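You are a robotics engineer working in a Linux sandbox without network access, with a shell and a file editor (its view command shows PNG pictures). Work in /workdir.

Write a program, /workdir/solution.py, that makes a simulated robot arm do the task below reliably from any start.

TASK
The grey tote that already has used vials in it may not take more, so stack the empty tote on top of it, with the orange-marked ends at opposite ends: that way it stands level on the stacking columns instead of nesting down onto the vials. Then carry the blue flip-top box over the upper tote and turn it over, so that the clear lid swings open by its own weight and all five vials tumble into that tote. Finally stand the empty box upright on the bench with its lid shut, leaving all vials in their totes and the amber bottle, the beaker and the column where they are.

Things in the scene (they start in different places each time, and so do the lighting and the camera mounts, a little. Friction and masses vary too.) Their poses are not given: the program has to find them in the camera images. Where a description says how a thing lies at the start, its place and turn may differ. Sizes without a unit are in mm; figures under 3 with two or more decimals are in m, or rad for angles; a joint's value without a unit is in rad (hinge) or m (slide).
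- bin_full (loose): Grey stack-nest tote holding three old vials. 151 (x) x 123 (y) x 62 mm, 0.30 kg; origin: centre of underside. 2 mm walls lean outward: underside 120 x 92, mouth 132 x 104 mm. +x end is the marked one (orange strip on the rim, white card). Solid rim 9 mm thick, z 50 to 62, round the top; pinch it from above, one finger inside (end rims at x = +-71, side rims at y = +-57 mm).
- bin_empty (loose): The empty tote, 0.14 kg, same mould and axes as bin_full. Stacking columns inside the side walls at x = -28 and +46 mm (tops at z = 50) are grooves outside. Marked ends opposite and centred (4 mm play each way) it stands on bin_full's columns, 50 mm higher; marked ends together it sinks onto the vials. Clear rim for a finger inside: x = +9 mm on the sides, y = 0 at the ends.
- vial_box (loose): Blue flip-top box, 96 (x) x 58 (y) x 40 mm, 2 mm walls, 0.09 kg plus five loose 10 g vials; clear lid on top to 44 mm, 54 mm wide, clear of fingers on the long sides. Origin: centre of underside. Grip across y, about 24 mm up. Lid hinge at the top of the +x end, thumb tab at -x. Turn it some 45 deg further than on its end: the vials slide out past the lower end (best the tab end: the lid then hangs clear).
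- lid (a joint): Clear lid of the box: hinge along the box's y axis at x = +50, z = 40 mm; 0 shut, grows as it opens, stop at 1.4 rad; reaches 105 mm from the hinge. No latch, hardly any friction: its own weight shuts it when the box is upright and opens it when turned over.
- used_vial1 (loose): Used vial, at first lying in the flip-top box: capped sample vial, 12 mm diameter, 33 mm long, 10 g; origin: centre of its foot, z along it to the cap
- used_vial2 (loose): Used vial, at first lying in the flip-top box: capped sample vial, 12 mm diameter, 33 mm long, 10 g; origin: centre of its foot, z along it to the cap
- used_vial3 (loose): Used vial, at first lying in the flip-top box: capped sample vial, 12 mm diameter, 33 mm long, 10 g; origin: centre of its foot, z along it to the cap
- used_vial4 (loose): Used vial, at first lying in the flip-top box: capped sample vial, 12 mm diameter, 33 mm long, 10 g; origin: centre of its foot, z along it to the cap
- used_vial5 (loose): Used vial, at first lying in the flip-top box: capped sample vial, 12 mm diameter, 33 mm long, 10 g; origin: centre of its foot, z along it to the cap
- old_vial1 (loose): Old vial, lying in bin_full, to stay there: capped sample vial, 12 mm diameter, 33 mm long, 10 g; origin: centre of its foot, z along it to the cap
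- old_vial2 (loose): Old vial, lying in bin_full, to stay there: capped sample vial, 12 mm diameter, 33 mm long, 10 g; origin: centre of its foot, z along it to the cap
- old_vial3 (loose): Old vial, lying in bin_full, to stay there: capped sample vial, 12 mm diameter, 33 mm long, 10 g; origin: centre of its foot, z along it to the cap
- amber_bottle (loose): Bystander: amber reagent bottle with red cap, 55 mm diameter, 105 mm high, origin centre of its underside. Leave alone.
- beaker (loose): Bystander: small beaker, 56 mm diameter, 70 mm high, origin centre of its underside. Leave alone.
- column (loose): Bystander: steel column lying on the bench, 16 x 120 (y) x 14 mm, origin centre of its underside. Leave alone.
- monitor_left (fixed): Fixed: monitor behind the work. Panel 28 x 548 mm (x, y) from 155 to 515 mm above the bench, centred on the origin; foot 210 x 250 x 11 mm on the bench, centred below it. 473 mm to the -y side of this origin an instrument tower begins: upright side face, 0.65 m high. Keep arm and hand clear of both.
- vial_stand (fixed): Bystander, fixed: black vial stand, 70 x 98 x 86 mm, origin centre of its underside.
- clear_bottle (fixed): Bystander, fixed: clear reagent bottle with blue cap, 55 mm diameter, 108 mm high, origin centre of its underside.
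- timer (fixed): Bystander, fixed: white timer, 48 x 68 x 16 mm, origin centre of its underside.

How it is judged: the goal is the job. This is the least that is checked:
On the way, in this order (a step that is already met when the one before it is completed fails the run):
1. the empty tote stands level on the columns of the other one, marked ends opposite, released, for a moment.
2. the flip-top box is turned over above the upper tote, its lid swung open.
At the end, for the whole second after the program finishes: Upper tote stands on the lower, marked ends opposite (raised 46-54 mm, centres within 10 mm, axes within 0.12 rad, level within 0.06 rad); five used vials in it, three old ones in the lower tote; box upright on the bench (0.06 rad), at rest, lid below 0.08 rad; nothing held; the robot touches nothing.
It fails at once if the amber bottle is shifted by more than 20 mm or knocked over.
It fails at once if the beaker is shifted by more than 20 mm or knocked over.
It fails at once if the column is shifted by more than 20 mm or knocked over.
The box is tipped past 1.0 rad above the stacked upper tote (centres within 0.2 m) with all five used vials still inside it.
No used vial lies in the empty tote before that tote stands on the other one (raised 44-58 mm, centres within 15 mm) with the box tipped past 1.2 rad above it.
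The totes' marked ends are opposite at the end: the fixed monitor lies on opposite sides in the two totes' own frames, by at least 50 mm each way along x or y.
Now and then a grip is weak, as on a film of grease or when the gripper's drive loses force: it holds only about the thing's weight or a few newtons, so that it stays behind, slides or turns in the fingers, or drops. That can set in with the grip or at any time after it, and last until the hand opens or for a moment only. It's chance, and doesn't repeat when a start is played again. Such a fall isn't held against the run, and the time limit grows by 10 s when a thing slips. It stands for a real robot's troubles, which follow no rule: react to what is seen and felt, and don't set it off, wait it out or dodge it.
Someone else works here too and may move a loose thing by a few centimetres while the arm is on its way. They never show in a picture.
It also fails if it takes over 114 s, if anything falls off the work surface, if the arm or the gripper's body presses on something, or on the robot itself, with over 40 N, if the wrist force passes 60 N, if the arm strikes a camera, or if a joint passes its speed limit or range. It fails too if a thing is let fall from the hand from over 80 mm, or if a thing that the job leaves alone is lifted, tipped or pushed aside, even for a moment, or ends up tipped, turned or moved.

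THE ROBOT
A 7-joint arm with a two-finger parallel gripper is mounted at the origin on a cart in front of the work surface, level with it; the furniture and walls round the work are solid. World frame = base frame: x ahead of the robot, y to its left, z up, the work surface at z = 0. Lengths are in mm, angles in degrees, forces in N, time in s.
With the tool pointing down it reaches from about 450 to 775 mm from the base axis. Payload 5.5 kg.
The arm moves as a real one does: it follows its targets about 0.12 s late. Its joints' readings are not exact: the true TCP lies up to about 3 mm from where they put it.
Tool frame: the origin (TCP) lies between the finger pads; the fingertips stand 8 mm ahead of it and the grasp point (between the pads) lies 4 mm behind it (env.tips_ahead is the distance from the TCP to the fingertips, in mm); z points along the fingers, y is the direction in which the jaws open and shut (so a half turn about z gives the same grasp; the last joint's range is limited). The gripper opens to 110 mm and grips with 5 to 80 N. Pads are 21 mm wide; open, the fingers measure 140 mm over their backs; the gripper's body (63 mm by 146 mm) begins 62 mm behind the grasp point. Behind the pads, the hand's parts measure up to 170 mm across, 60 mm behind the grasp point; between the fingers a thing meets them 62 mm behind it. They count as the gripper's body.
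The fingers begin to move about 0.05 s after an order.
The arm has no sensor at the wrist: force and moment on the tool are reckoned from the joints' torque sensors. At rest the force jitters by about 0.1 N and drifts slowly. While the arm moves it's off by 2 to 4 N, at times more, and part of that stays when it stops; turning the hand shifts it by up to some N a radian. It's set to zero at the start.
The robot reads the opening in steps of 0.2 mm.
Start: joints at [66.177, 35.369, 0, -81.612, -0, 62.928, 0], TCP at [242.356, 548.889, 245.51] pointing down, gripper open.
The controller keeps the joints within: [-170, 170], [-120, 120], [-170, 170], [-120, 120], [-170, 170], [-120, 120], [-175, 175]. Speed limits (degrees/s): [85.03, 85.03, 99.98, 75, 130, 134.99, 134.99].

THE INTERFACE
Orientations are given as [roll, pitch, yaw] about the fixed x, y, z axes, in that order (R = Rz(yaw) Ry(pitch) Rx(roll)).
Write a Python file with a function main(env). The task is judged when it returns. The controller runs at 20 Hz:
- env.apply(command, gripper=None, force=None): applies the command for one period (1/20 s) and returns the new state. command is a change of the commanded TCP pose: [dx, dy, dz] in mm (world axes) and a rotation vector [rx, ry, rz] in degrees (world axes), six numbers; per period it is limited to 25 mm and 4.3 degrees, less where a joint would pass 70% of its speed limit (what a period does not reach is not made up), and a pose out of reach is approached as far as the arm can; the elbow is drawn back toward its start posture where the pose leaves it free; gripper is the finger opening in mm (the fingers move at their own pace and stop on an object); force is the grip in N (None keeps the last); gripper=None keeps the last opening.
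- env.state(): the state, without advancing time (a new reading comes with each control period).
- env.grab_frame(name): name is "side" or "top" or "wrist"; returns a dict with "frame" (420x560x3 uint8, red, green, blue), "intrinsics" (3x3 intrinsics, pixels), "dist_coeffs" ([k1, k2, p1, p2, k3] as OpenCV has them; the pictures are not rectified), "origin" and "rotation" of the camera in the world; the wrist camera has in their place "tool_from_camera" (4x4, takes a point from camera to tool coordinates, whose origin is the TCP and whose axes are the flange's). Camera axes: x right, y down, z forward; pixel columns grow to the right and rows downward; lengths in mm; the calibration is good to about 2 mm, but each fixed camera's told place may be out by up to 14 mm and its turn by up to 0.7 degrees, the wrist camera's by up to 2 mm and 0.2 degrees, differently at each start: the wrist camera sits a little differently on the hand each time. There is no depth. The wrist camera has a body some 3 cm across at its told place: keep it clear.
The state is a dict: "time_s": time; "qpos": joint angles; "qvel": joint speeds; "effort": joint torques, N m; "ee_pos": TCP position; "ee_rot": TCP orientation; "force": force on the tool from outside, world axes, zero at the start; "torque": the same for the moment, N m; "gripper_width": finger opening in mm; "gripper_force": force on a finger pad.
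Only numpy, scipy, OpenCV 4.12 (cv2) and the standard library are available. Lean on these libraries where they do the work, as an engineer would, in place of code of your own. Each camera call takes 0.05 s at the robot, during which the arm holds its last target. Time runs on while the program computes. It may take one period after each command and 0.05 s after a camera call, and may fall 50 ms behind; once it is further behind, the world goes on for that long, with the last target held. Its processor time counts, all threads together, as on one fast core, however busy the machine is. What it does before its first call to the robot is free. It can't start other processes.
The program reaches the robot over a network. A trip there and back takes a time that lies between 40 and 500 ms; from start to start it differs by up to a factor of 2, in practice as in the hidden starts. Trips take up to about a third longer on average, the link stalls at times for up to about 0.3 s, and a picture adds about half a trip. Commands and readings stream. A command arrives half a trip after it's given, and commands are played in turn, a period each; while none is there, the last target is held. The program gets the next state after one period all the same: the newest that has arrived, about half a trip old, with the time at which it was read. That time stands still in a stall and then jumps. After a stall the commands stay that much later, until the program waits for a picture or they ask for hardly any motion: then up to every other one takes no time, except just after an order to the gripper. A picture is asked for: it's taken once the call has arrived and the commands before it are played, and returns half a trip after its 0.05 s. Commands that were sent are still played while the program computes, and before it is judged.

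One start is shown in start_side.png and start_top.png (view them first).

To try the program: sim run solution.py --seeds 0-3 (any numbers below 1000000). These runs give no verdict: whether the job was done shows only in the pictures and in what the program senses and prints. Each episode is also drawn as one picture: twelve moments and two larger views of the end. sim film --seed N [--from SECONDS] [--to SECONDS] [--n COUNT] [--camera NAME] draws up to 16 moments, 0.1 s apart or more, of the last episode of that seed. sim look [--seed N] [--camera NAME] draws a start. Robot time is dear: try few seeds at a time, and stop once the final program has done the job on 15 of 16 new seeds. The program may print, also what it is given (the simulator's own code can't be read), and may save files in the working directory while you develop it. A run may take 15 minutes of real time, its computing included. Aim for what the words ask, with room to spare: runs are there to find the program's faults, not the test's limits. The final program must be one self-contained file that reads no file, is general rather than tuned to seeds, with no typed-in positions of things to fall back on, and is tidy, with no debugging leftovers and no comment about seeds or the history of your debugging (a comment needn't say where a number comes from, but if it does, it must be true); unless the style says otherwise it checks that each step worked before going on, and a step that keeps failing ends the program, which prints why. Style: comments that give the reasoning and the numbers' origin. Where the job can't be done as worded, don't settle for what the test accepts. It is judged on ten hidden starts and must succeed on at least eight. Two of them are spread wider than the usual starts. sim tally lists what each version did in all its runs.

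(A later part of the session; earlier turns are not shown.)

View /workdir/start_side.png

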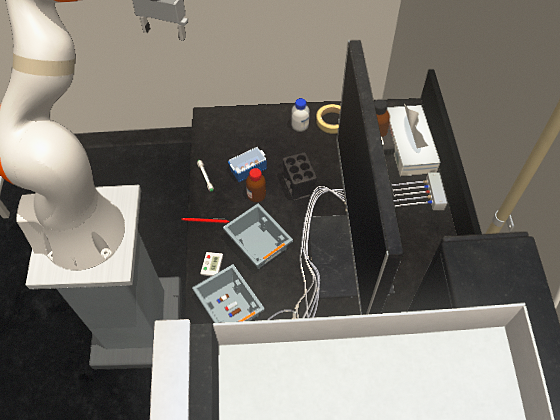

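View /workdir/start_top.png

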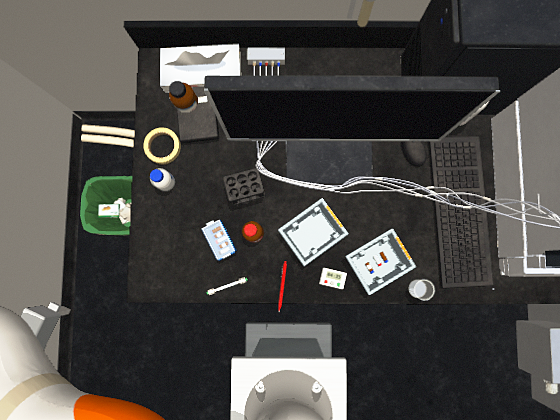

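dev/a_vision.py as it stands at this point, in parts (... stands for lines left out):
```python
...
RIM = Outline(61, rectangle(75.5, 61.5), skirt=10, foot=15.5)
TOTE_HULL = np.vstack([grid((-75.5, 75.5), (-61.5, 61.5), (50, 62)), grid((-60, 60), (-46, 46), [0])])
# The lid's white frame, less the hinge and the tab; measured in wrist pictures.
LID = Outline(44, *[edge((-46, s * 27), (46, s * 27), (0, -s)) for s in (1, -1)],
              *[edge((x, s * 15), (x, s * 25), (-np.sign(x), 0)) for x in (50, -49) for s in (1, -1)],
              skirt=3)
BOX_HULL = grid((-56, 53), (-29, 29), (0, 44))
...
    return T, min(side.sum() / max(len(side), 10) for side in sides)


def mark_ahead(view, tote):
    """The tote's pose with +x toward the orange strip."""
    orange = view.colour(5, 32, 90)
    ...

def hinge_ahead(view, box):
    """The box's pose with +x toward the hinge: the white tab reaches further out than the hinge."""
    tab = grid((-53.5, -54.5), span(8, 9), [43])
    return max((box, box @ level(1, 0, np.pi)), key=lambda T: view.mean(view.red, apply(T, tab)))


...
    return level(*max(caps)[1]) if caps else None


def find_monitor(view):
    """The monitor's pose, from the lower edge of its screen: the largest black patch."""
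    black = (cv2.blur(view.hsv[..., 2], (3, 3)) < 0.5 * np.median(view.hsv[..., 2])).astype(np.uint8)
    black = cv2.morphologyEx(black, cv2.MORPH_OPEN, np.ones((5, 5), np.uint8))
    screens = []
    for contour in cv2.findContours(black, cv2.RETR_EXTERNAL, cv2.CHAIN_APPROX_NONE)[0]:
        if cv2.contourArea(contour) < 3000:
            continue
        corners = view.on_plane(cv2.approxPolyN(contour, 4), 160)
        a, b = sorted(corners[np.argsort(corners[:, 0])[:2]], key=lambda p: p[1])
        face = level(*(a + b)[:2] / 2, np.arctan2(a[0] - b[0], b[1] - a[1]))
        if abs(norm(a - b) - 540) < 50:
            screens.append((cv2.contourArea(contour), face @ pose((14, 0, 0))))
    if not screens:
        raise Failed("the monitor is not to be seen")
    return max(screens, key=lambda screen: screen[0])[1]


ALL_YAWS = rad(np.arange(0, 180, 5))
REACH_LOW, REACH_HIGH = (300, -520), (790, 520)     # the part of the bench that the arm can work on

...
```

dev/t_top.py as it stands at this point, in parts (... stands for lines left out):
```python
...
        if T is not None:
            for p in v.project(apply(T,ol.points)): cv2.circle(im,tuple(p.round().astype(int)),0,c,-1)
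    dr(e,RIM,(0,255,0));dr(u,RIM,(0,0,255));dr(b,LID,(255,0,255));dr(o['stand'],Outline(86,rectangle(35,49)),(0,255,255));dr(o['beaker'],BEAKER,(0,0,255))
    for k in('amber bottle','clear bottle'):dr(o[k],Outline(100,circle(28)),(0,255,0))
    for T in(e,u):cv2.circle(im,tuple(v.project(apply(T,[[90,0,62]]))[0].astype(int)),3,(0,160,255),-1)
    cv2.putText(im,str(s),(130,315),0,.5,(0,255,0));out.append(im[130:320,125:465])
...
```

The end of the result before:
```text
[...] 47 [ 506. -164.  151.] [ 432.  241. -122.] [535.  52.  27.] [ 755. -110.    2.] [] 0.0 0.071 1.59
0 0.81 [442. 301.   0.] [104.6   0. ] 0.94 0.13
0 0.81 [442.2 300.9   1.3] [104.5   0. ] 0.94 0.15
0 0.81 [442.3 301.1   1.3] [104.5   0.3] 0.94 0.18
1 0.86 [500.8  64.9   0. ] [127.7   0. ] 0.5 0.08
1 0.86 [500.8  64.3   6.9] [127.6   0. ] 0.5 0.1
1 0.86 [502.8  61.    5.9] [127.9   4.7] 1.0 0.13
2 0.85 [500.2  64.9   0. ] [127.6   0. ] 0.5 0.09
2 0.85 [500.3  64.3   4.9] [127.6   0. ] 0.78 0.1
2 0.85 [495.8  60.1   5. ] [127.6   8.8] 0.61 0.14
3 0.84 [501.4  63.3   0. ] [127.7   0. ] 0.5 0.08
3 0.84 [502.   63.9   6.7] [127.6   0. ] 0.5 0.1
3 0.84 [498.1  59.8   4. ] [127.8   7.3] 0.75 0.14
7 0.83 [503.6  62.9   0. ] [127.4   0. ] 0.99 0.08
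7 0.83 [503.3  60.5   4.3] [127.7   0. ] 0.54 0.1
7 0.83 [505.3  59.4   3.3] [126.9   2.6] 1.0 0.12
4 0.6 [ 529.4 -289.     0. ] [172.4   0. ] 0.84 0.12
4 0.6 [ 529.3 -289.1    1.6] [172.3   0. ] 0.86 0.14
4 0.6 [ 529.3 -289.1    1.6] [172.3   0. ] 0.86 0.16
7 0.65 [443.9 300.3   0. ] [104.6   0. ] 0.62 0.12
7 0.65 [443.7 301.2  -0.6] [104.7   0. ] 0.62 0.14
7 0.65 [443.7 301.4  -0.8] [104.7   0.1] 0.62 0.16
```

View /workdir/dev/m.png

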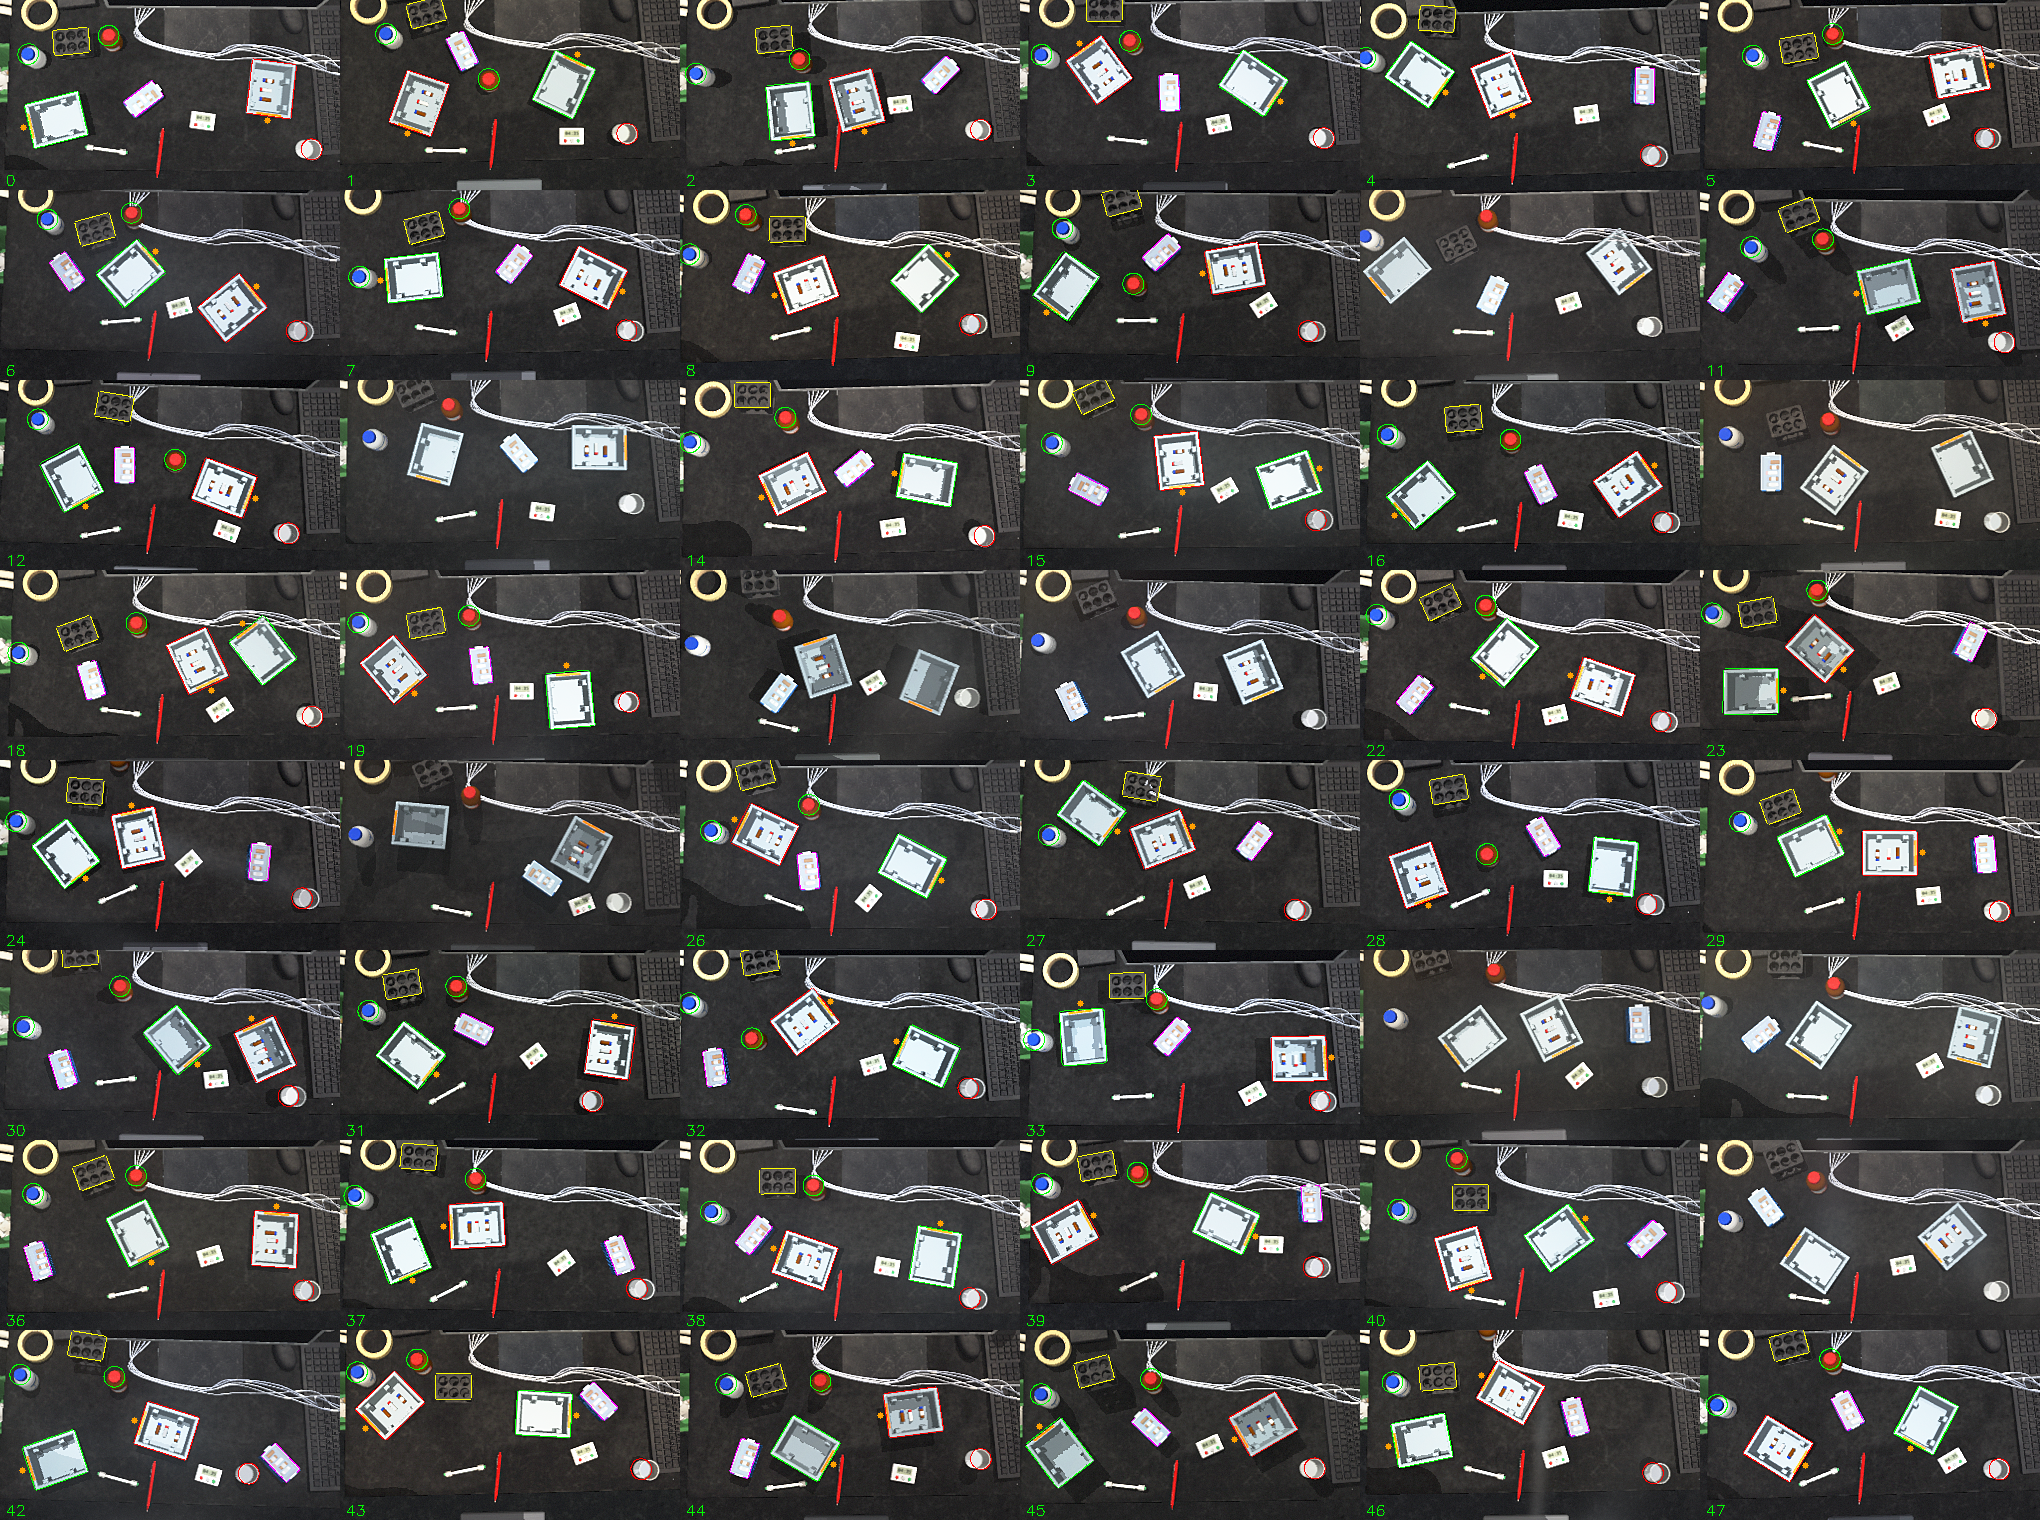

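```bash
cd /workdir; python3 - <<'E'
s=open('dev/a_vision.py').read()
a=s.index('def find_monitor');b=s.index('ALL_YAWS =')
s=s[:a]+'''def find_monitor(view):
    """The monitor's pose, from the lower edge of its screen: a large dark quadrilateral of the right width."""
    value = cv2.blur(view.hsv[..., 2], (3, 3))
    for darkness in np.arange(0.4, 1.3, 0.1) * np.median(value):
        dark = cv2.morphologyEx((value < darkness).astype(np.uint8), cv2.MORPH_OPEN, np.ones((5, 5), np.uint8))
        for contour in cv2.findContours(dark, cv2.RETR_LIST, cv2.CHAIN_APPROX_NONE)[0]:
            if cv2.contourArea(contour) < 5000:
                continue
            quad = cv2.approxPolyN(contour, 4)
            corners = view.on_plane(quad, 160)
            a, b = sorted(corners[np.argsort(corners[:, 0])[:2]], key=lambda p: p[1])
            if cv2.contourArea(contour) > 0.92 * cv2.contourArea(quad) and abs(b[1] - a[1] - 540) < 40:
                return level(*(a + b)[:2] / 2, np.arctan2(a[0] - b[0], b[1] - a[1])) @ pose((10, 0, 0))
    raise Failed("the monitor is not to be seen")


'''+s[b:]
s=s.replace("edge((-46, s * 27), (46, s * 27), (0, -s))","edge((-46, s * 27.4), (46, s * 27.4), (0, -s))").replace("for x in (50, -49)","for x in (50, -50)").replace("box @ level(1, 0, np.pi)","box @ HALF_TURN").replace("(-53.5, -54.5)","(-54, -55)")
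s=s.replace('''def mark_ahead(''','''def best_fit(view, outline, guesses, freedoms):
    """Like fit, for a thing that may lean: starts from the few guesses that suit the picture best."""
    points, normals = outline.points[::3], outline.normals[::3]
    brightness = np.log(view.red + 15)
    inner, outer = (view.project(apply(guesses, points + side * normals).reshape(-1, 3)) for side in (2.5, -2.5))
    step = np.subtract(*[ndimage.map_coordinates(brightness, p.T[::-1], order=0) for p in (inner, outer)])
    scores = (np.clip(step, -0.2, 0.5) * view.shows(inner) * view.shows(outer)).reshape(len(guesses), -1).sum(axis=1)
    return max((fit(view, outline, T, freedoms, (14, 8, 4, 3)) for T in guesses[np.argsort(-scores)[:4]]),
               key=lambda result: result[1])


def mark_ahead(''')
open('dev/a_vision.py','w').write(s)
E
OMP_NUM_THREADS=1 python3 dev/t_top.py | cut -c1-130 | awk 'NR<=48{sub(/\[[^]]*\] \[[^]]*\] \[[^]]*\]/,"");printf "%s | ",substr($0,1,24);next}1'
cat > dev/b_motion.py <<'E'


# ---------------------------------------------------------------- kinematics

# Link lengths of the arm; they reproduce its TCP readings from its joint readings.
SHOULDER, UPPER_ARM, FOREARM, WRIST_TO_TCP = 360.0, 420.0, 400.0, 275.5
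# Joint ranges, less a reserve for the elbow swivel, which the controller chooses itself.
JOINT_RANGE = rad([150, 110, 150, 118, 150, 110, 162])
JOINT_SPEED = rad([85, 85, 100, 75, 130, 135, 135])
PERIOD = 0.05
GRASP_POINT = pose((0, 0, -4))


def hand(position, heading, lean=0.0):
    """Tool pose with its grasp point at position, the camera's side facing the heading
    and the fingers leaning from straight down toward the heading."""
    return pose(position, (0, 0, heading)) @ pose(rotvec=(0, np.pi - lean, 0)) @ inv(GRASP_POINT)


def heading_of(tool):
    return np.arctan2(-tool[0, 1], tool[1, 1])


def joints(tools):
    """Joint angles (elbow up, no swivel), elbow and wrist centres for a stack of tool poses."""
    wrist = tools[:, :3, 3] - WRIST_TO_TCP * tools[:, :3, 2]
    out, up = norm(wrist[:, :2], axis=1), wrist[:, 2] - SHOULDER
    bend = np.arccos(np.clip((out ** 2 + up ** 2 - UPPER_ARM ** 2 - FOREARM ** 2) / (2 * UPPER_ARM * FOREARM), -1, 1))
    q1 = np.arctan2(wrist[:, 1], wrist[:, 0])
    q2 = np.arctan2(out, up) - np.arctan2(FOREARM * np.sin(bend), UPPER_ARM + FOREARM * np.cos(bend))
    R = Rotation.from_euler("ZY", np.c_[q1, q2 + bend]).inv().as_matrix() @ tools[:, :3, :3]
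    q = np.c_[q1, q2, 0 * q1, -bend, np.arctan2(R[:, 1, 2], R[:, 0, 2]),
              np.arccos(np.clip(R[:, 2, 2], -1, 1)), np.arctan2(R[:, 2, 1], -R[:, 2, 0])]
    elbow = UPPER_ARM * np.c_[np.sin(q2) * np.cos(q1), np.sin(q2) * np.sin(q1), np.cos(q2)] + (0, 0, SHOULDER)
    return q, elbow, wrist


def hand_spheres(opening):
    """Spheres (x, y, z, radius) that make up the fingers, and those of the body, camera and wrist."""
    fingers = [(0, side * (opening / 2 + 7 - z / 12), z, 11) for side in (1, -1) for z in (-2, -20, -38, -54)]
    body = np.c_[grid((-18, 18), span(max(73, opening / 2 + 30) - 13, 6), (-79, -102, -125)), np.full(36, 16)]
    # The wrist's sizes are estimates from the side camera's pictures, rounded up.
    rest = [(-70, 0, -130, 24), (0, 0, -175, 55), (0, 0, -230, 70), (0, 0, -275, 92), (0, 0, -310, 72)]
    return np.array(fingers), np.vstack([body, rest])


def poses_from(positions, rotations):
    poses = np.tile(np.eye(4), (len(positions), 1, 1))
    poses[:, :3, :3], poses[:, :3, 3] = rotations.as_matrix(), positions
    return poses


def interpolate(poses, knots, at):
    poses = np.asarray(poses)
    positions = np.transpose([np.interp(at, knots, column) for column in poses[:, :3, 3].T])
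    return poses_from(positions, Slerp(knots, Rotation.from_matrix(poses[:, :3, :3]))(at))


def line(start, end, count=5):
    return interpolate([start, end], [0, 1], np.linspace(0, 1, count))


def twist_of(tool):
    """The hand's heading relative to the arm: about the last joint's angle."""
    return wrap(heading_of(tool) - np.arctan2(tool[1, 3], tool[0, 3]))


def sweep(start, end, bulge=0.0, count=25):
    """Path round the base; the hand turns the way that keeps the last joint in its range."""
    t = np.linspace(0, 1, count)
    ends = [(norm(T[:2, 3]), np.arctan2(T[1, 3], T[0, 3]), T[2, 3], twist_of(T)) for T in (start, end)]
    radius, bearing, z, twist = np.linspace(*ends, count).T
    radius = radius + bulge * np.sin(np.pi * t)
    leans = Slerp([0, 1], Rotation.from_matrix([(level(0, 0, -heading_of(T)) @ T)[:3, :3] for T in (start, end)]))(t)
    return poses_from(np.c_[radius * np.cos(bearing), radius * np.sin(bearing), z],
                      Rotation.from_euler("z", (bearing + twist)[:, None]) * leans)


# ------------------------------------------------------------------ planning

# Upright prisms in a thing's frame: centre y, half x, half y, rounding, bottom, top.
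SHAPES = {
    "empty tote": [(0, 75.5, 61.5, 0, 0, 62)],
    "full tote": [(0, 75.5, 61.5, 0, 0, 62)],
    "box": [(0, 56, 29, 0, 0, 44)],
    "amber bottle": [(0, 0, 0, 28, 0, 85), (0, 0, 0, 18, 0, 105)],
    "clear bottle": [(0, 0, 0, 28, 0, 88), (0, 0, 0, 18, 0, 108)],
    "beaker": [(0, 0, 0, 38, 0, 70)],       # 10 mm extra: glass is hard to place in a picture
    "stand": [(0, 35, 49, 0, 0, 86)],
    "monitor": [(0, 14, 274, 0, 155, 515), (0, 105, 125, 0, 0, 11), (-773, 600, 300, 0, 0, 650)],   # with the tower
}
ROOM = 18.0     # clearance that a path should keep


class Scene:
    """Where the things are believed to be, and what room that leaves."""

    def __init__(self):
        self.poses = {}

    def distance(self, points, names):
        """Signed distance from points (..., 3) to the nearest of the named things."""
        nearest = np.full(points.shape[:-1], 1000.0)
        for name in names:
            x, y, z = apply(inv(self.poses[name]), points.reshape(-1, 3)).T
            for centre, hx, hy, rounding, bottom, top in SHAPES[name]:
                dx, dy, dz = np.abs(x) - hx, np.abs(y - centre) - hy, np.maximum(z - top, bottom - z)
                side = np.hypot(np.maximum(dx, 0), np.maximum(dy, 0)) + np.minimum(np.maximum(dx, dy), 0) - rounding
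                both = np.hypot(np.maximum(side, 0), np.maximum(dz, 0)) + np.minimum(np.maximum(side, dz), 0)
                nearest = np.minimum(nearest, both.reshape(nearest.shape))
        return nearest

    def others(self, *names):
        return [name for name in self.poses if name not in names]

    def room(self, tools, opening, ignore=(), load=None):
        """Clearance of arm, hand and load (points in the tool frame) at each tool pose; negative if out of reach."""
        tools = np.reshape(tools, (-1, 4, 4))
        q, elbow, wrist = joints(tools)
        fingers, body = hand_spheres(opening)
        spheres = np.vstack([body, fingers] + ([] if load is None else [np.c_[load, np.zeros(len(load))]]))
        forearm = wrist[:, None] + (elbow - wrist)[:, None] * np.array([0.2, 0.45, 0.7])[:, None]
        centres = np.concatenate([apply(tools, spheres[:, :3]), forearm], axis=1)
        room = (self.distance(centres, self.others(*ignore)) - np.r_[spheres[:, 3], 85, 95, 110]).min(axis=1)
        above_bench = (centres[:, :len(body), 2] - body[:, 3]).min(axis=1) - 5
        # Besides the ranges, stay away from the stretched elbow and the straight wrist.
        beyond = np.c_[np.abs(q) - JOINT_RANGE, q[:, 3] + rad(25), rad(14) - q[:, 5]].max(axis=1)
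        return np.where(beyond > 0, np.minimum(room, 0) - 10 - np.degrees(beyond), np.minimum(room, above_bench))

    def route(self, start, end, opening, ignore=(), load=None):
        """The lowest and straightest path (up, across, down) with enough room."""
        wanted = min(ROOM, self.room([start, end], opening, ignore, load).min() - 1)
        best = (-np.inf, None)
        lowest = min(start[2, 3], end[2, 3])
        detours = itertools.product((0, 25, 50, 80, 110, 150, 200), (0, -50, 50, -100, 100))
        for rise, bulge in sorted(detours, key=lambda detour: detour[0] + 1.3 * abs(detour[1])):
            a, b = (moved(T, z=max(0, lowest + rise - T[2, 3])) for T in (start, end))
            path = np.concatenate([line(start, a), sweep(a, b, bulge), line(b, end)])
            room = self.room(path, opening, ignore, load)
            spare = min(room.min() - wanted, room[5:-5].min() - ROOM)
            if spare >= 0:
                return path
            if room.min() > min(3, wanted) and spare > best[0] + 1:
                best = (spare, path)
        if best[1] is None:
            raise Failed("there is no free path")
        return best[1]


# Points on the carried things, close enough together that no bottle cap fits between them.
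TOTE_POINTS = np.vstack([grid(span(60, 6), span(46, 5), [0]), RIM.points[::10] - (0, 0, 11), TOTE_HULL[:8]])
BOX_POINTS = np.vstack([grid(span(48, 5), span(29, 3), (0, 40)), grid((-56, 53), (-11, 11), [43])])

TOTE_OPENING, BOX_OPENING = 36.0, 82.0
# The fingertips end 3 mm above the rim's lower edge: any deeper, the inner one meets the leaning wall.
RIM_GRIPS = [hand((x, y, 65), heading + flip) for flip in (0, np.pi) for x, y, heading in
             ((9, 57, 0), (9, -57, 0), (71, 0, np.pi / 2), (-71, 0, np.pi / 2))]
UPRIGHT_GRIPS = [hand((x, 0, z), heading, rad(lean)) for z in (25, 33) for lean in (0, 15, -15, 30, -30)
                 for x in (0, 15, -15) for heading in (np.pi, 0)]
# Camera uppermost, so that it sees the lid.  The hinge stays 7 mm clear of the palm, and the
# lid can open by 70 degrees or so before it meets the body; pouring needs 45.
LEANING_GRIPS = [hand((0, 0, 24), np.pi, rad(lean)) for lean in (55, 62, 47)]
TIPS = rad(np.linspace(40, 138, 15))    # up to the first angle the lid stays shut by its weight
LIP = pose((-48, 0, 40))                # the box's edge that the vials roll over
HINGE = pose((50, 0, 40))


def stacked_on(lower):
    return lower @ level(0, 0, np.pi, STACK_RISE)


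def pour_poses(heading):
    """Poses of the box in the upper tote's frame while it is tipped toward a heading.

    The box turns about its lip, kept as low as box and hanging lid allow, so that the
    vials have the least way to fall.  The lid ends up hanging 70 mm beyond the lip;
    the lip draws back to let both fit into the mouth.
    """
    c, s = np.abs([np.cos(heading), np.sin(heading)]) + 1e-6
    mouth = min((66 - 29 * s) / c, (52 - 29 * c) / s)       # half its length for something as wide as the box
    poses, heights = [], []
    for tip in TIPS:
        back = np.interp(tip, rad([100, 135]), [12, min(32, mouth - 22)])
        box = level(0, 0, heading + np.pi) @ pose((back, 0, 0), (0, -tip, 0)) @ inv(LIP)
        lid = box @ HINGE @ pose(rotvec=(0, max(0, tip - np.pi / 2), 0))
        x, y, z = np.vstack([apply(box, grid(span(48, 13), span(29, 3), (0, 10, 20, 30, 40))),
                             apply(lid, grid([-105], span(27, 5), (-3, 5)))]).T
        # The tote's relief, 5 mm wider than life: rim, row of columns, two layers of vials.
        ground = np.select([(abs(x) > 61) | (abs(y) > 47), abs(y) > 36], [62, 50], 26)
        poses.append(box)
        heights.append(max((ground - z).max() + np.interp(tip, rad([40, 80]), [22, 7]), TOTE_HEIGHT))
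    return np.array([moved(box, z=z) for box, z in zip(poses, heights)])


def plan_pour(scene, grip):
    """Room and box poses of the best pour with a grip: free of obstacles first, then low."""
    options = []
    for heading in rad(np.arange(0, 360, 10)):
        boxes = pour_poses(heading)
        room = scene.room(scene.poses["empty tote"] @ boxes @ grip, 58, ["box"]).min()
        fall = (boxes @ LIP)[TIPS > rad(95), 2, 3].mean()
        options.append((min(room, 16) + 0.1 * min(room, 30) - 0.3 * fall + abs(np.cos(heading)), room, boxes))
    return max(options, key=lambda option: option[0])[1:]


# ----------------------------------------------------------------------- arm

class Slipped(Failed):
    """The thing in the hand has moved in it or left it."""


class Arm:
    """Motion, gripper and cameras.  Readings are late, so paths are streamed against the commanded pose."""

    def __init__(self, env):
        self.env = env
        self.state = env.state()
        self.target = self.measured()
        self.opening = 110.0
        self.squeeze = 40.0
        self.held_width = None
        self.trail = [self.target]

    def measured(self):
        return from_euler(self.state["ee_pos"], self.state["ee_rot"])

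    def step(self, target=None, **gripper):
        target = self.target if target is None else target
        turn = Rotation.from_matrix(target[:3, :3] @ self.target[:3, :3].T).as_rotvec(degrees=True)
        self.state = self.env.apply(np.r_[target[:3, 3] - self.target[:3, 3], turn], **gripper)
        self.target = target

    def wait(self, seconds):
        for _ in range(round(seconds / PERIOD)):
            self.step()

    def check_grip(self):
        if self.held_width is not None and abs(self.state["gripper_width"] - self.held_width) > 2:
            raise Slipped(f"the opening went from {self.held_width:.1f} to {self.state['gripper_width']:.1f} mm")

    def follow(self, path, speed=350.0, turn=rad(78)):
        """Run along a path, with smooth starts, corners and stops; back off after a knock."""
        path = np.concatenate([[self.target], np.reshape(path, (-1, 4, 4))])
        distance, angle = np.transpose([gap(a, b) for a, b in zip(path, path[1:])])
        # The controller drops what exceeds 70% of a joint's speed; the swivel uses up some of that.
        slowest = (np.abs(wrap(np.diff(joints(path)[0], axis=0))) / (0.52 * JOINT_SPEED)).max(axis=1)
        times = np.r_[0, np.cumsum(np.max([distance / speed, angle / turn, slowest], axis=0) + 1e-6)]
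        even = interpolate(path, times, np.linspace(0, times[-1], int(times[-1] / PERIOD) + 2))
        window = np.hanning(9)[1:-1]
        smooth = ndimage.convolve1d(np.pad(even, ((2, 3), (0, 0), (0, 0)), "edge"), window / window.sum(),
                                    axis=0, mode="nearest")
        targets = poses_from(smooth[:, :3, 3], Rotation.from_matrix(smooth[:, :3, :3]))
        usual = np.array(self.state["force"])
        for done, target in enumerate(targets):
            self.step(target)
            self.check_grip()
            push = self.state["force"] - usual
            usual += 0.08 * push        # follows the reading's drift, not a knock
            if norm(push) > 18:
                for earlier in targets[max(0, done - 16):done][::-1]:
                    self.step(earlier)
                raise Failed(f"the hand met {norm(push):.0f} N on its way")

    def look(self, camera="wrist"):
        """A picture with the arm at rest; it also waits out the commands still on their way."""
        self.wait(0.2)
        for _ in range(4):
            shot = self.env.grab_frame(camera)
            self.state = self.env.state()
            if near(self.measured(), self.target, 0.5, rad(0.15)):
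                break
        else:
            self.target = self.measured()       # the controller has dropped a part of some command
        if camera != "wrist":
            return View(shot, from_euler(shot["origin"], shot["rotation"]))
        tool = self.measured()
        view = View(shot, tool @ np.array(shot["tool_from_camera"]))
        for side in (1, -1):
            view.hide(apply(tool, finger_corners(self.state["gripper_width"], side)))
        view.hidden[364:] = 1       # the rows taken up by the gripper's body
        return view

    def set_fingers(self, opening, squeeze=None):
        self.opening, self.squeeze, self.held_width = opening, squeeze or self.squeeze, None
        self.step(gripper=self.opening, force=self.squeeze)

    def move_fingers(self, opening, squeeze=None):
        """Order an opening and wait until the fingers have come to rest."""
        start = self.state["gripper_width"]
        self.set_fingers(opening, squeeze)
        last = self.state
        for _ in range(40):
            self.step()
            width = self.state["gripper_width"]
            if abs(width - last["gripper_width"]) > 0.3:
                last = self.state
            elif (abs(width - start) > 3 or abs(width - opening) < 2) and self.state["time_s"] - last["time_s"] > 0.12:
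                break

    def grip(self, width, squeeze):
        self.move_fingers(0, squeeze)
        if abs(self.state["gripper_width"] - width) > 4:
            raise Slipped(f"the fingers shut to {self.state['gripper_width']:.1f} mm instead of {width} mm")
        self.opening = self.held_width = self.state["gripper_width"]

    def touch_down(self, depth):
        """Sink until the load meets something, by depth at most; says whether it did."""
        forces = []
        bottom = self.target[2, 3] - depth
        for _ in range(int(depth / 0.4) + 12):
            self.step(moved(self.target, z=max(-0.4, bottom - self.target[2, 3])))
            forces.append(self.state["force"][2])
            if len(forces) > 4 and min(forces[-2:]) - np.median(forces[:-2]) > 4:
                self.step(moved(self.target, z=self.state["ee_pos"][2] - self.target[2, 3]))
                return True
        return False
E
cat > dev/exp1.py <<'E'
exec(open('dev/a_vision.py').read());exec(open('dev/b_motion.py').read())
np.set_printoptions(suppress=True,precision=2,linewidth=200)
def main(env):
    A=Arm(env);ims=[]
    T=level(442,301,rad(104.6));A.set_fingers(36)
    for gi,dz,F in ((1,0,50),(1,-5,50),(3,0,50)):
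        G=min((RIM_GRIPS[gi],RIM_GRIPS[gi+4]),key=lambda G:abs(twist_of(T@G)));G=moved(G,z=dz)
        A.follow(sweep(A.target,moved(T@G,z=110)));v=A.look();T,q=fit(v,RIM,T);print('T',T[:3,3],np.degrees(yaw_of(T)),q);ims.append(v.image)
        A.follow(T@G,150);v=A.look();ims.append(v.image);A.grip(9,F);v=A.look();ims.append(v.image)
        P=lambda:print(A.state['time_s'],A.state['ee_pos'],A.target[2,3],A.state['force'],A.state['torque'],A.state['gripper_width'],A.state['gripper_force'])
        P();A.follow(moved(A.target,z=30),100);v=A.look();ims.append(v.image);P()
        H,q=fit(v,RIM,A.target@inv(G));print('held',(G@inv(A.target)@H)[:3,3],q)
        A.follow(moved(A.target,z=-24),100);A.look()
        for i in range(22+10):
            A.step(moved(A.target,z=-.4*(i<22)))
            if i%2:P()
        A.follow(T@G);A.move_fingers(36);A.follow(moved(A.target,z=100))
    cv2.imwrite('dev/m.png',np.vstack([np.hstack(ims[i:i+4]) for i in range(0,12,4)])[...,::-1])
E
sim run dev/exp1.py --seeds 0
```

View /workdir/dev/m.png

```text
0  [ 729. -122.   -1.] [ | 1  [757. -94.   1.] [] 0 | 2  [746. -97.   1.] [] 0 | 3  [ 745. -108.    0.] [ | 4  [720. -93.   1.] ['am | 5  [ 734. -100.    0.] [ | 6  [742. -98.  -2.] [] 0 | 7  [752. -83.   0.] [] 0 | 8  [734. -93.   1.] [] 0 | 9  [ 738. -121.   -1.] [ | 10  [740. -70.   1.] []  | 11  [ 720. -113.   -1.]  | 12  [ 730. -101.   -2.]  | 13  [ 757. -103.    1.]  | 14  [ 729. -101.    1.]  | 15  [ 742. -112.   -0.]  | 16  [ 743. -109.   -0.]  | 17  [ 754. -125.    1.]  | 18  [ 737. -110.    0.]  | 19  [733. -76.   1.] []  | 20  [737. -88.   0.] []  | 21  [713. -76.  -2.] []  | 22  [ 714. -110.   -1.]  | 23  [738. -91.  -2.] []  | 24  [ 749. -118.   -0.]  | 25  [740. -72.  -2.] []  | 26  [732. -86.  -0.] []  | 27  [744. -92.  -2.] ['a | 28  [744. -82.   1.] []  | 29  [ 720. -107.   -0.]  | 30  [ 745. -113.   -1.]  | 31  [740. -97.  -1.] []  | 32  [733. -96.  -0.] []  | 33  [ 714. -114.    0.]  | 34  [750. -96.   1.] []  | 35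  [ 733. -104.   -1.]  | 36  [ 726. -115.   -0.]  | 37  [ 722. -114.   -2.]  | 38  [ 725. -113.   -0.]  | 39  [ 749. -112.    1.]  | 40  [ 730. -127.   -2.]  | 41 the monitor is not to | 42  [ 718. -106.   -2.]  | 43  [ 743. -104.    1.]  | 44  [ 737. -113.    0.]  | 45  [725. -96.   0.] []  | 46  [ 755. -116.    0.]  | 47  [ 751. -110.    2.]  | 0 0.81 [442. 301.   0.] [104.6   0. ] 0.94 0.13
0 0.81 [442.2 300.9   1.3] [104.5   0. ] 0.94 0.15
0 0.81 [442.3 301.1   1.3] [104.5   0.3] 0.94 0.18
1 0.88 [500.5  64.4   0. ] [127.7   0. ] 0.5 0.09
1 0.88 [499.9  65.1   3.3] [127.6   0. ] 0.5 0.11
1 0.88 [501.7  62.2   2.8] [127.9   4.3] 1.0 0.13
2 0.87 [499.2  65.5   0. ] [127.6   0. ] 0.5 0.09
2 0.87 [499.3  65.2   2.6] [127.6   0. ] 0.67 0.1
2 0.87 [495.6  61.7   2.3] [127.7   7.4] 0.89 0.13
3 0.86 [500.4  63.5   0. ] [127.7   0. ] 0.96 0.09
3 0.86 [500.8  64.1   2.9] [127.6   0. ] 0.5 0.1
3 0.86 [497.7  60.7   0.5] [127.8   5.8] 0.75 0.13
7 0.85 [502.9  63.8   0. ] [127.8   0. ] 0.54 0.09
7 0.85 [502.9  64.4  -1. ] [127.7   0. ] 0.67 0.1
7 0.85 [504.7  62.9  -1.1] [127.    2.3] 1.0 0.12
4 0.6 [ 529.4 -289.     0. ] [172.4   0. ] 0.84 0.13
4 0.6 [ 529.3 -289.1    1.6] [172.3   0. ] 0.86 0.15
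4 0.6 [ 529.3 -289.1    1.6] [172.3   0. ] 0.86 0.17
7 0.65 [443.9 300.3   0. ] [104.6   0. ] 0.62 0.12
7 0.65 [443.7 301.2  -0.6] [104.7   0. ] 0.62 0.14
7 0.65 [443.7 301.4  -0.8] [104.7   0.1] 0.62 0.16
seed 0: stopped at 29.62 s: the force at the wrist passed 60 N (29.62 s)
  peaks (forces smoothed over 0.04 s; joint_speed as a share of its limit): {'wrist_N': 60.23, 'joint_speed': 0.48}
  printed:
    T [443.99 302.12   0.  ] 104.38464473515724 0.9791666666666666
    4.8583 [496.98 325.    61.02] 61.0 [-6.28  0.09  1.05] [-0.02  1.15 -0.02] 9.922 49.655397604219615
    6.125 [496.95 324.98  90.96] 91.0 [-4.78  0.08 -2.82] [0.04 0.83 0.01] 9.922 49.043448982411064
    held [ 0.45 -2.53  0.  ] 1.0
    7.3833 [496.96 324.96  66.96] 66.19999999999999 [-5.77 -0.16 -1.39] [ 0.03  0.93 -0.01] 9.922 49.04318809742108
    7.5083 [496.95 324.97  66.96] 65.39999999999998 [-5.87  0.16 -1.5 ] [ 0.03  0.93 -0.01] 9.922 49.04289066733327
    7.5917 [496.95 324.98  66.93] 64.59999999999997 [-5.69  0.05 -1.34] [ 0.05  0.92 -0.01] 9.922 49.04475025890861
    7.7 [496.96 324.99  66.43] 63.79999999999996 [-5.33  0.25 -1.59] [0.09 0.84 0.01] 9.922 49.04404542117845
    7.8083 [496.95 324.98  65.6 ] 62.999999999999964 [-4.85  0.41 -1.88] [0.11 0.78 0.02] 9.922 49.0432889002841
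    7.9167 [496.95 324.97  64.74] 62.19999999999997 [-4.5   0.78 -1.55] [0.13 0.69 0.03] 9.922 49.043447354924865
    8.0167 [496.95 324.98  63.94] 61.39999999999997 [-4.72  0.05 -1.09] [ 0.04  0.73 -0.01] 9.922 49.04357067192905
    8.0917 [496.95 324.98  63.37] 60.59999999999997 [-4.42  0.71 -1.32] [0.13 0.67 0.01] 9.922 49.04207305109594
    8.2 [496.95 324.98  62.69] 59.799999999999976 [-4.46  0.15 -1.03] [0.07 0.7  0.  ] 9.922 49.04351795150433
    8.3083 [496.97 324.99  61.89] 58.99999999999998 [-5.2   0.02  0.79] [0.   0.87 0.  ] 9.922 49.3110769148916
    8.4083 [497.01 325.    61.14] 58.19999999999998 [-5.18 -0.15  1.73] [-0.05  0.93 -0.01] 9.922 49.65751876006834
    8.5 [497.21 325.07  60.72] 58.19999999999998 [-5.06 -1.84 19.44] [-0.46  1.07 -0.  ] 9.922 50.556453567696735
    8.6 [497.67 325.23  60.43] 58.19999999999998 [-4.04 -3.3  33.31] [-0.79  0.99 -0.02] 10.164 51.71926074894145
    8.7083 [498.19 325.41  60.11] 58.19999999999998 [-2.69 -4.21 47.44] [-1.    0.83 -0.01] 10.164 53.02778601413593
    8.8083 [498.46 325.49  59.98] 58.19999999999998 [-2.32 -4.48 50.87] [-1.07  0.81  0.  ] 10.164 53.55006341356784
    8.9 [498.51 325.51  59.96] 58.19999999999998 [-2.53 -4.36 51.13] [-1.08  0.83  0.02] 10.164 53.65026690764353
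    T [446.25 303.12   0.  ] 104.22451960382028 0.972972972972973
    14.525 [499.3  325.86  56.07] 56.0 [-4.8  -0.5   3.19] [-0.17  1.1  -0.05] 10.648 49.68223113915883
    15.775 [499.27 325.83  85.95] 86.0 [-5.1  -0.79 -3.12] [-0.12  0.88 -0.04] 10.406 48.4884660638636
    held [ 0.17 -2.67  0.  ] 0.9787234042553191
    17.0417 [499.28 325.84  61.96] 61.2 [-5.56  0.26 -1.88] [ 0.1   0.87 -0.  ] 10.406 48.48822247440694
    17.1333 [499.27 325.83  61.96] 60.400000000000006 [-5.31  0.39 -1.97] [ 0.09  0.86 -0.  ] 10.406 48.48846263426822
    17.2167 [499.28 325.84  61.94] 59.60000000000001 [-5.32  0.35 -1.79] [ 0.1   0.88 -0.01] 10.406 48.489285348623525
    17.3167 [499.27 325.84  61.62] 58.80000000000001 [-5.23 -0.06 -2.03] [ 0.02  0.88 -0.01] 10.406 48.48928679974051
    17.4333 [499.28 325.84  60.92] 58.000000000000014 [-5.27 -0.82 -2.02] [-0.11  0.87 -0.06] 10.406 48.488275441050064
    17.525 [499.28 325.84  60.21] 57.20000000000002 [-5.9  -1.58 -2.59] [-0.26  0.99 -0.08] 10.406 48.48828325106297
    17.6417 [499.28 325.83  59.28] 56.40000000000002 [-6.06 -1.63 -3.48] [-0.23  1.09 -0.1 ] 10.406 48.488628121849615
    17.7333 [499.28 325.85  58.56] 55.60000000000002 [-6.31 -0.68 -2.52] [-0.12  1.15 -0.04] 10.406 48.63231627037749
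    17.8333 [499.3  325.85  57.83] 54.800000000000026 [-6.3   0.11 -0.96] [-0.02  1.18 -0.  ] 10.406 48.89986400026828
    17.9417 [499.34 325.87  57.08] 54.00000000000003 [-5.17 -0.14  0.64] [-0.09  1.11 -0.02] 10.648 49.29554190079216
    18.025 [499.37 325.88  56.47] 53.20000000000003 [-4.17 -0.14  2.66] [-0.12  1.02 -0.01] 10.648 49.667196568334475
    18.1167 [499.4  325.9   55.84] 53.20000000000003 [-7.33 -1.89 18.55] [-0.5   1.69 -0.01] 10.648 50.37957597174682
    18.2083 [499.69 326.    55.61] 53.20000000000003 [-7.44 -3.27 30.53] [-0.83  1.76  0.  ] 10.648 51.12798609654419
    18.3417 [500.29 326.21  55.22] 53.20000000000003 [-5.59 -6.16 49.41] [-1.41  1.67 -0.05] 10.89 52.76963073061779
    18.375 [500.43 326.25  55.13] 53.20000000000003 [-5.64 -5.98 53.08] [-1.44  1.66 -0.05] 10.89 53.11142618302256
    18.5417 [500.64 326.32  55.02] 53.20000000000003 [-5.39 -6.62 56.38] [-1.55  1.66 -0.06] 10.89 53.56862713582814
    T [447.31 302.27   0.  ] 104.24216150620896 0.5
    25.35 [464.8  233.45  61.03] 61.0 [ 4.55 -3.26  0.16] [-0.36 -0.77  0.25] 9.922 49.58331910078414
    26.7417 [464.75 233.42  90.96] 91.0 [ 3.34 -4.36 -2.57] [-0.78 -0.6   0.17] 9.922 48.841963253798895
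    held [-2.72  0.13  0.  ] 0.9795918367346939
    28.175 [464.74 233.42  66.96] 66.19999999999999 [ 3.27 -3.52 -1.51] [-0.65 -0.59  0.17] 9.922 48.841822628164664
    28.275 [464.75 233.42  66.97] 65.39999999999998 [ 3.34 -3.49 -1.62] [-0.67 -0.59  0.17] 9.922 48.841895032092
    28.3667 [464.74 233.42  66.96] 64.59999999999997 [ 3.14 -3.53 -1.36] [-0.67 -0.59  0.17] 9.922 48.842789437039755
    28.4167 [464.72 233.48  66.85] 63.79999999999996 [ 3.12 -3.18 -1.24] [-0.65 -0.6   0.18] 9.922 48.8431480654981
    28.4167 [464.72 233.48  66.85] 62.999999999999964 [ 3.12 -3.18 -1.24] [-0.65 -0.6   0.18] 9.922 48.8431480654981
    28.6667 [464.73 233.41  65.19] 62.19999999999997 [ 4.83 -2.98 -2.06] [-0.58 -0.84  0.23] 9.922 48.84065895806998
    28.775 [464.76 233.38  64.99] 61.39999999999997 [ 4.76 -2.58 -1.79] [-0.53 -0.85  0.23] 9.922 48.841591334785335
    28.875 [464.73 233.47  64.86] 60.59999999999997 [ 4.45 -2.54 -1.5 ] [-0.53 -0.78  0.22] 9.922 48.843306436319835
    28.9667 [464.75 233.43  64.31] 59.799999999999976 [ 4.61 -3.11 -1.05] [-0.63 -0.79  0.22] 9.922 48.8423204224091
    29.05 [464.75 233.42  63.67] 58.99999999999998 [ 4.38 -3.09 -1.52] [-0.61 -0.81  0.23] 9.922 48.84193277684972
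    29.1667 [464.74 233.42  62.75] 58.19999999999998 [ 4.37 -4.02 -0.92] [-0.7  -0.77  0.22] 9.922 48.96148948115297
    29.2417 [464.77 233.42  62.17] 58.19999999999998 [ 4.58 -4.1  -0.32] [-0.67 -0.8   0.23] 9.922 49.159841055516154
    29.3417 [464.79 233.42  61.39] 58.19999999999998 [ 4.6  -3.98  0.92] [-0.59 -0.76  0.23] 9.922 49.502237644046545
    29.45 [464.9  233.39  60.79] 58.19999999999998 [ 0.83 -8.51 25.99] [-1.44 -0.01  0.25] 9.922 50.53782039438374
seed 0 drawn, picture: /workdir/pics/film_4_0.png
1 run
```

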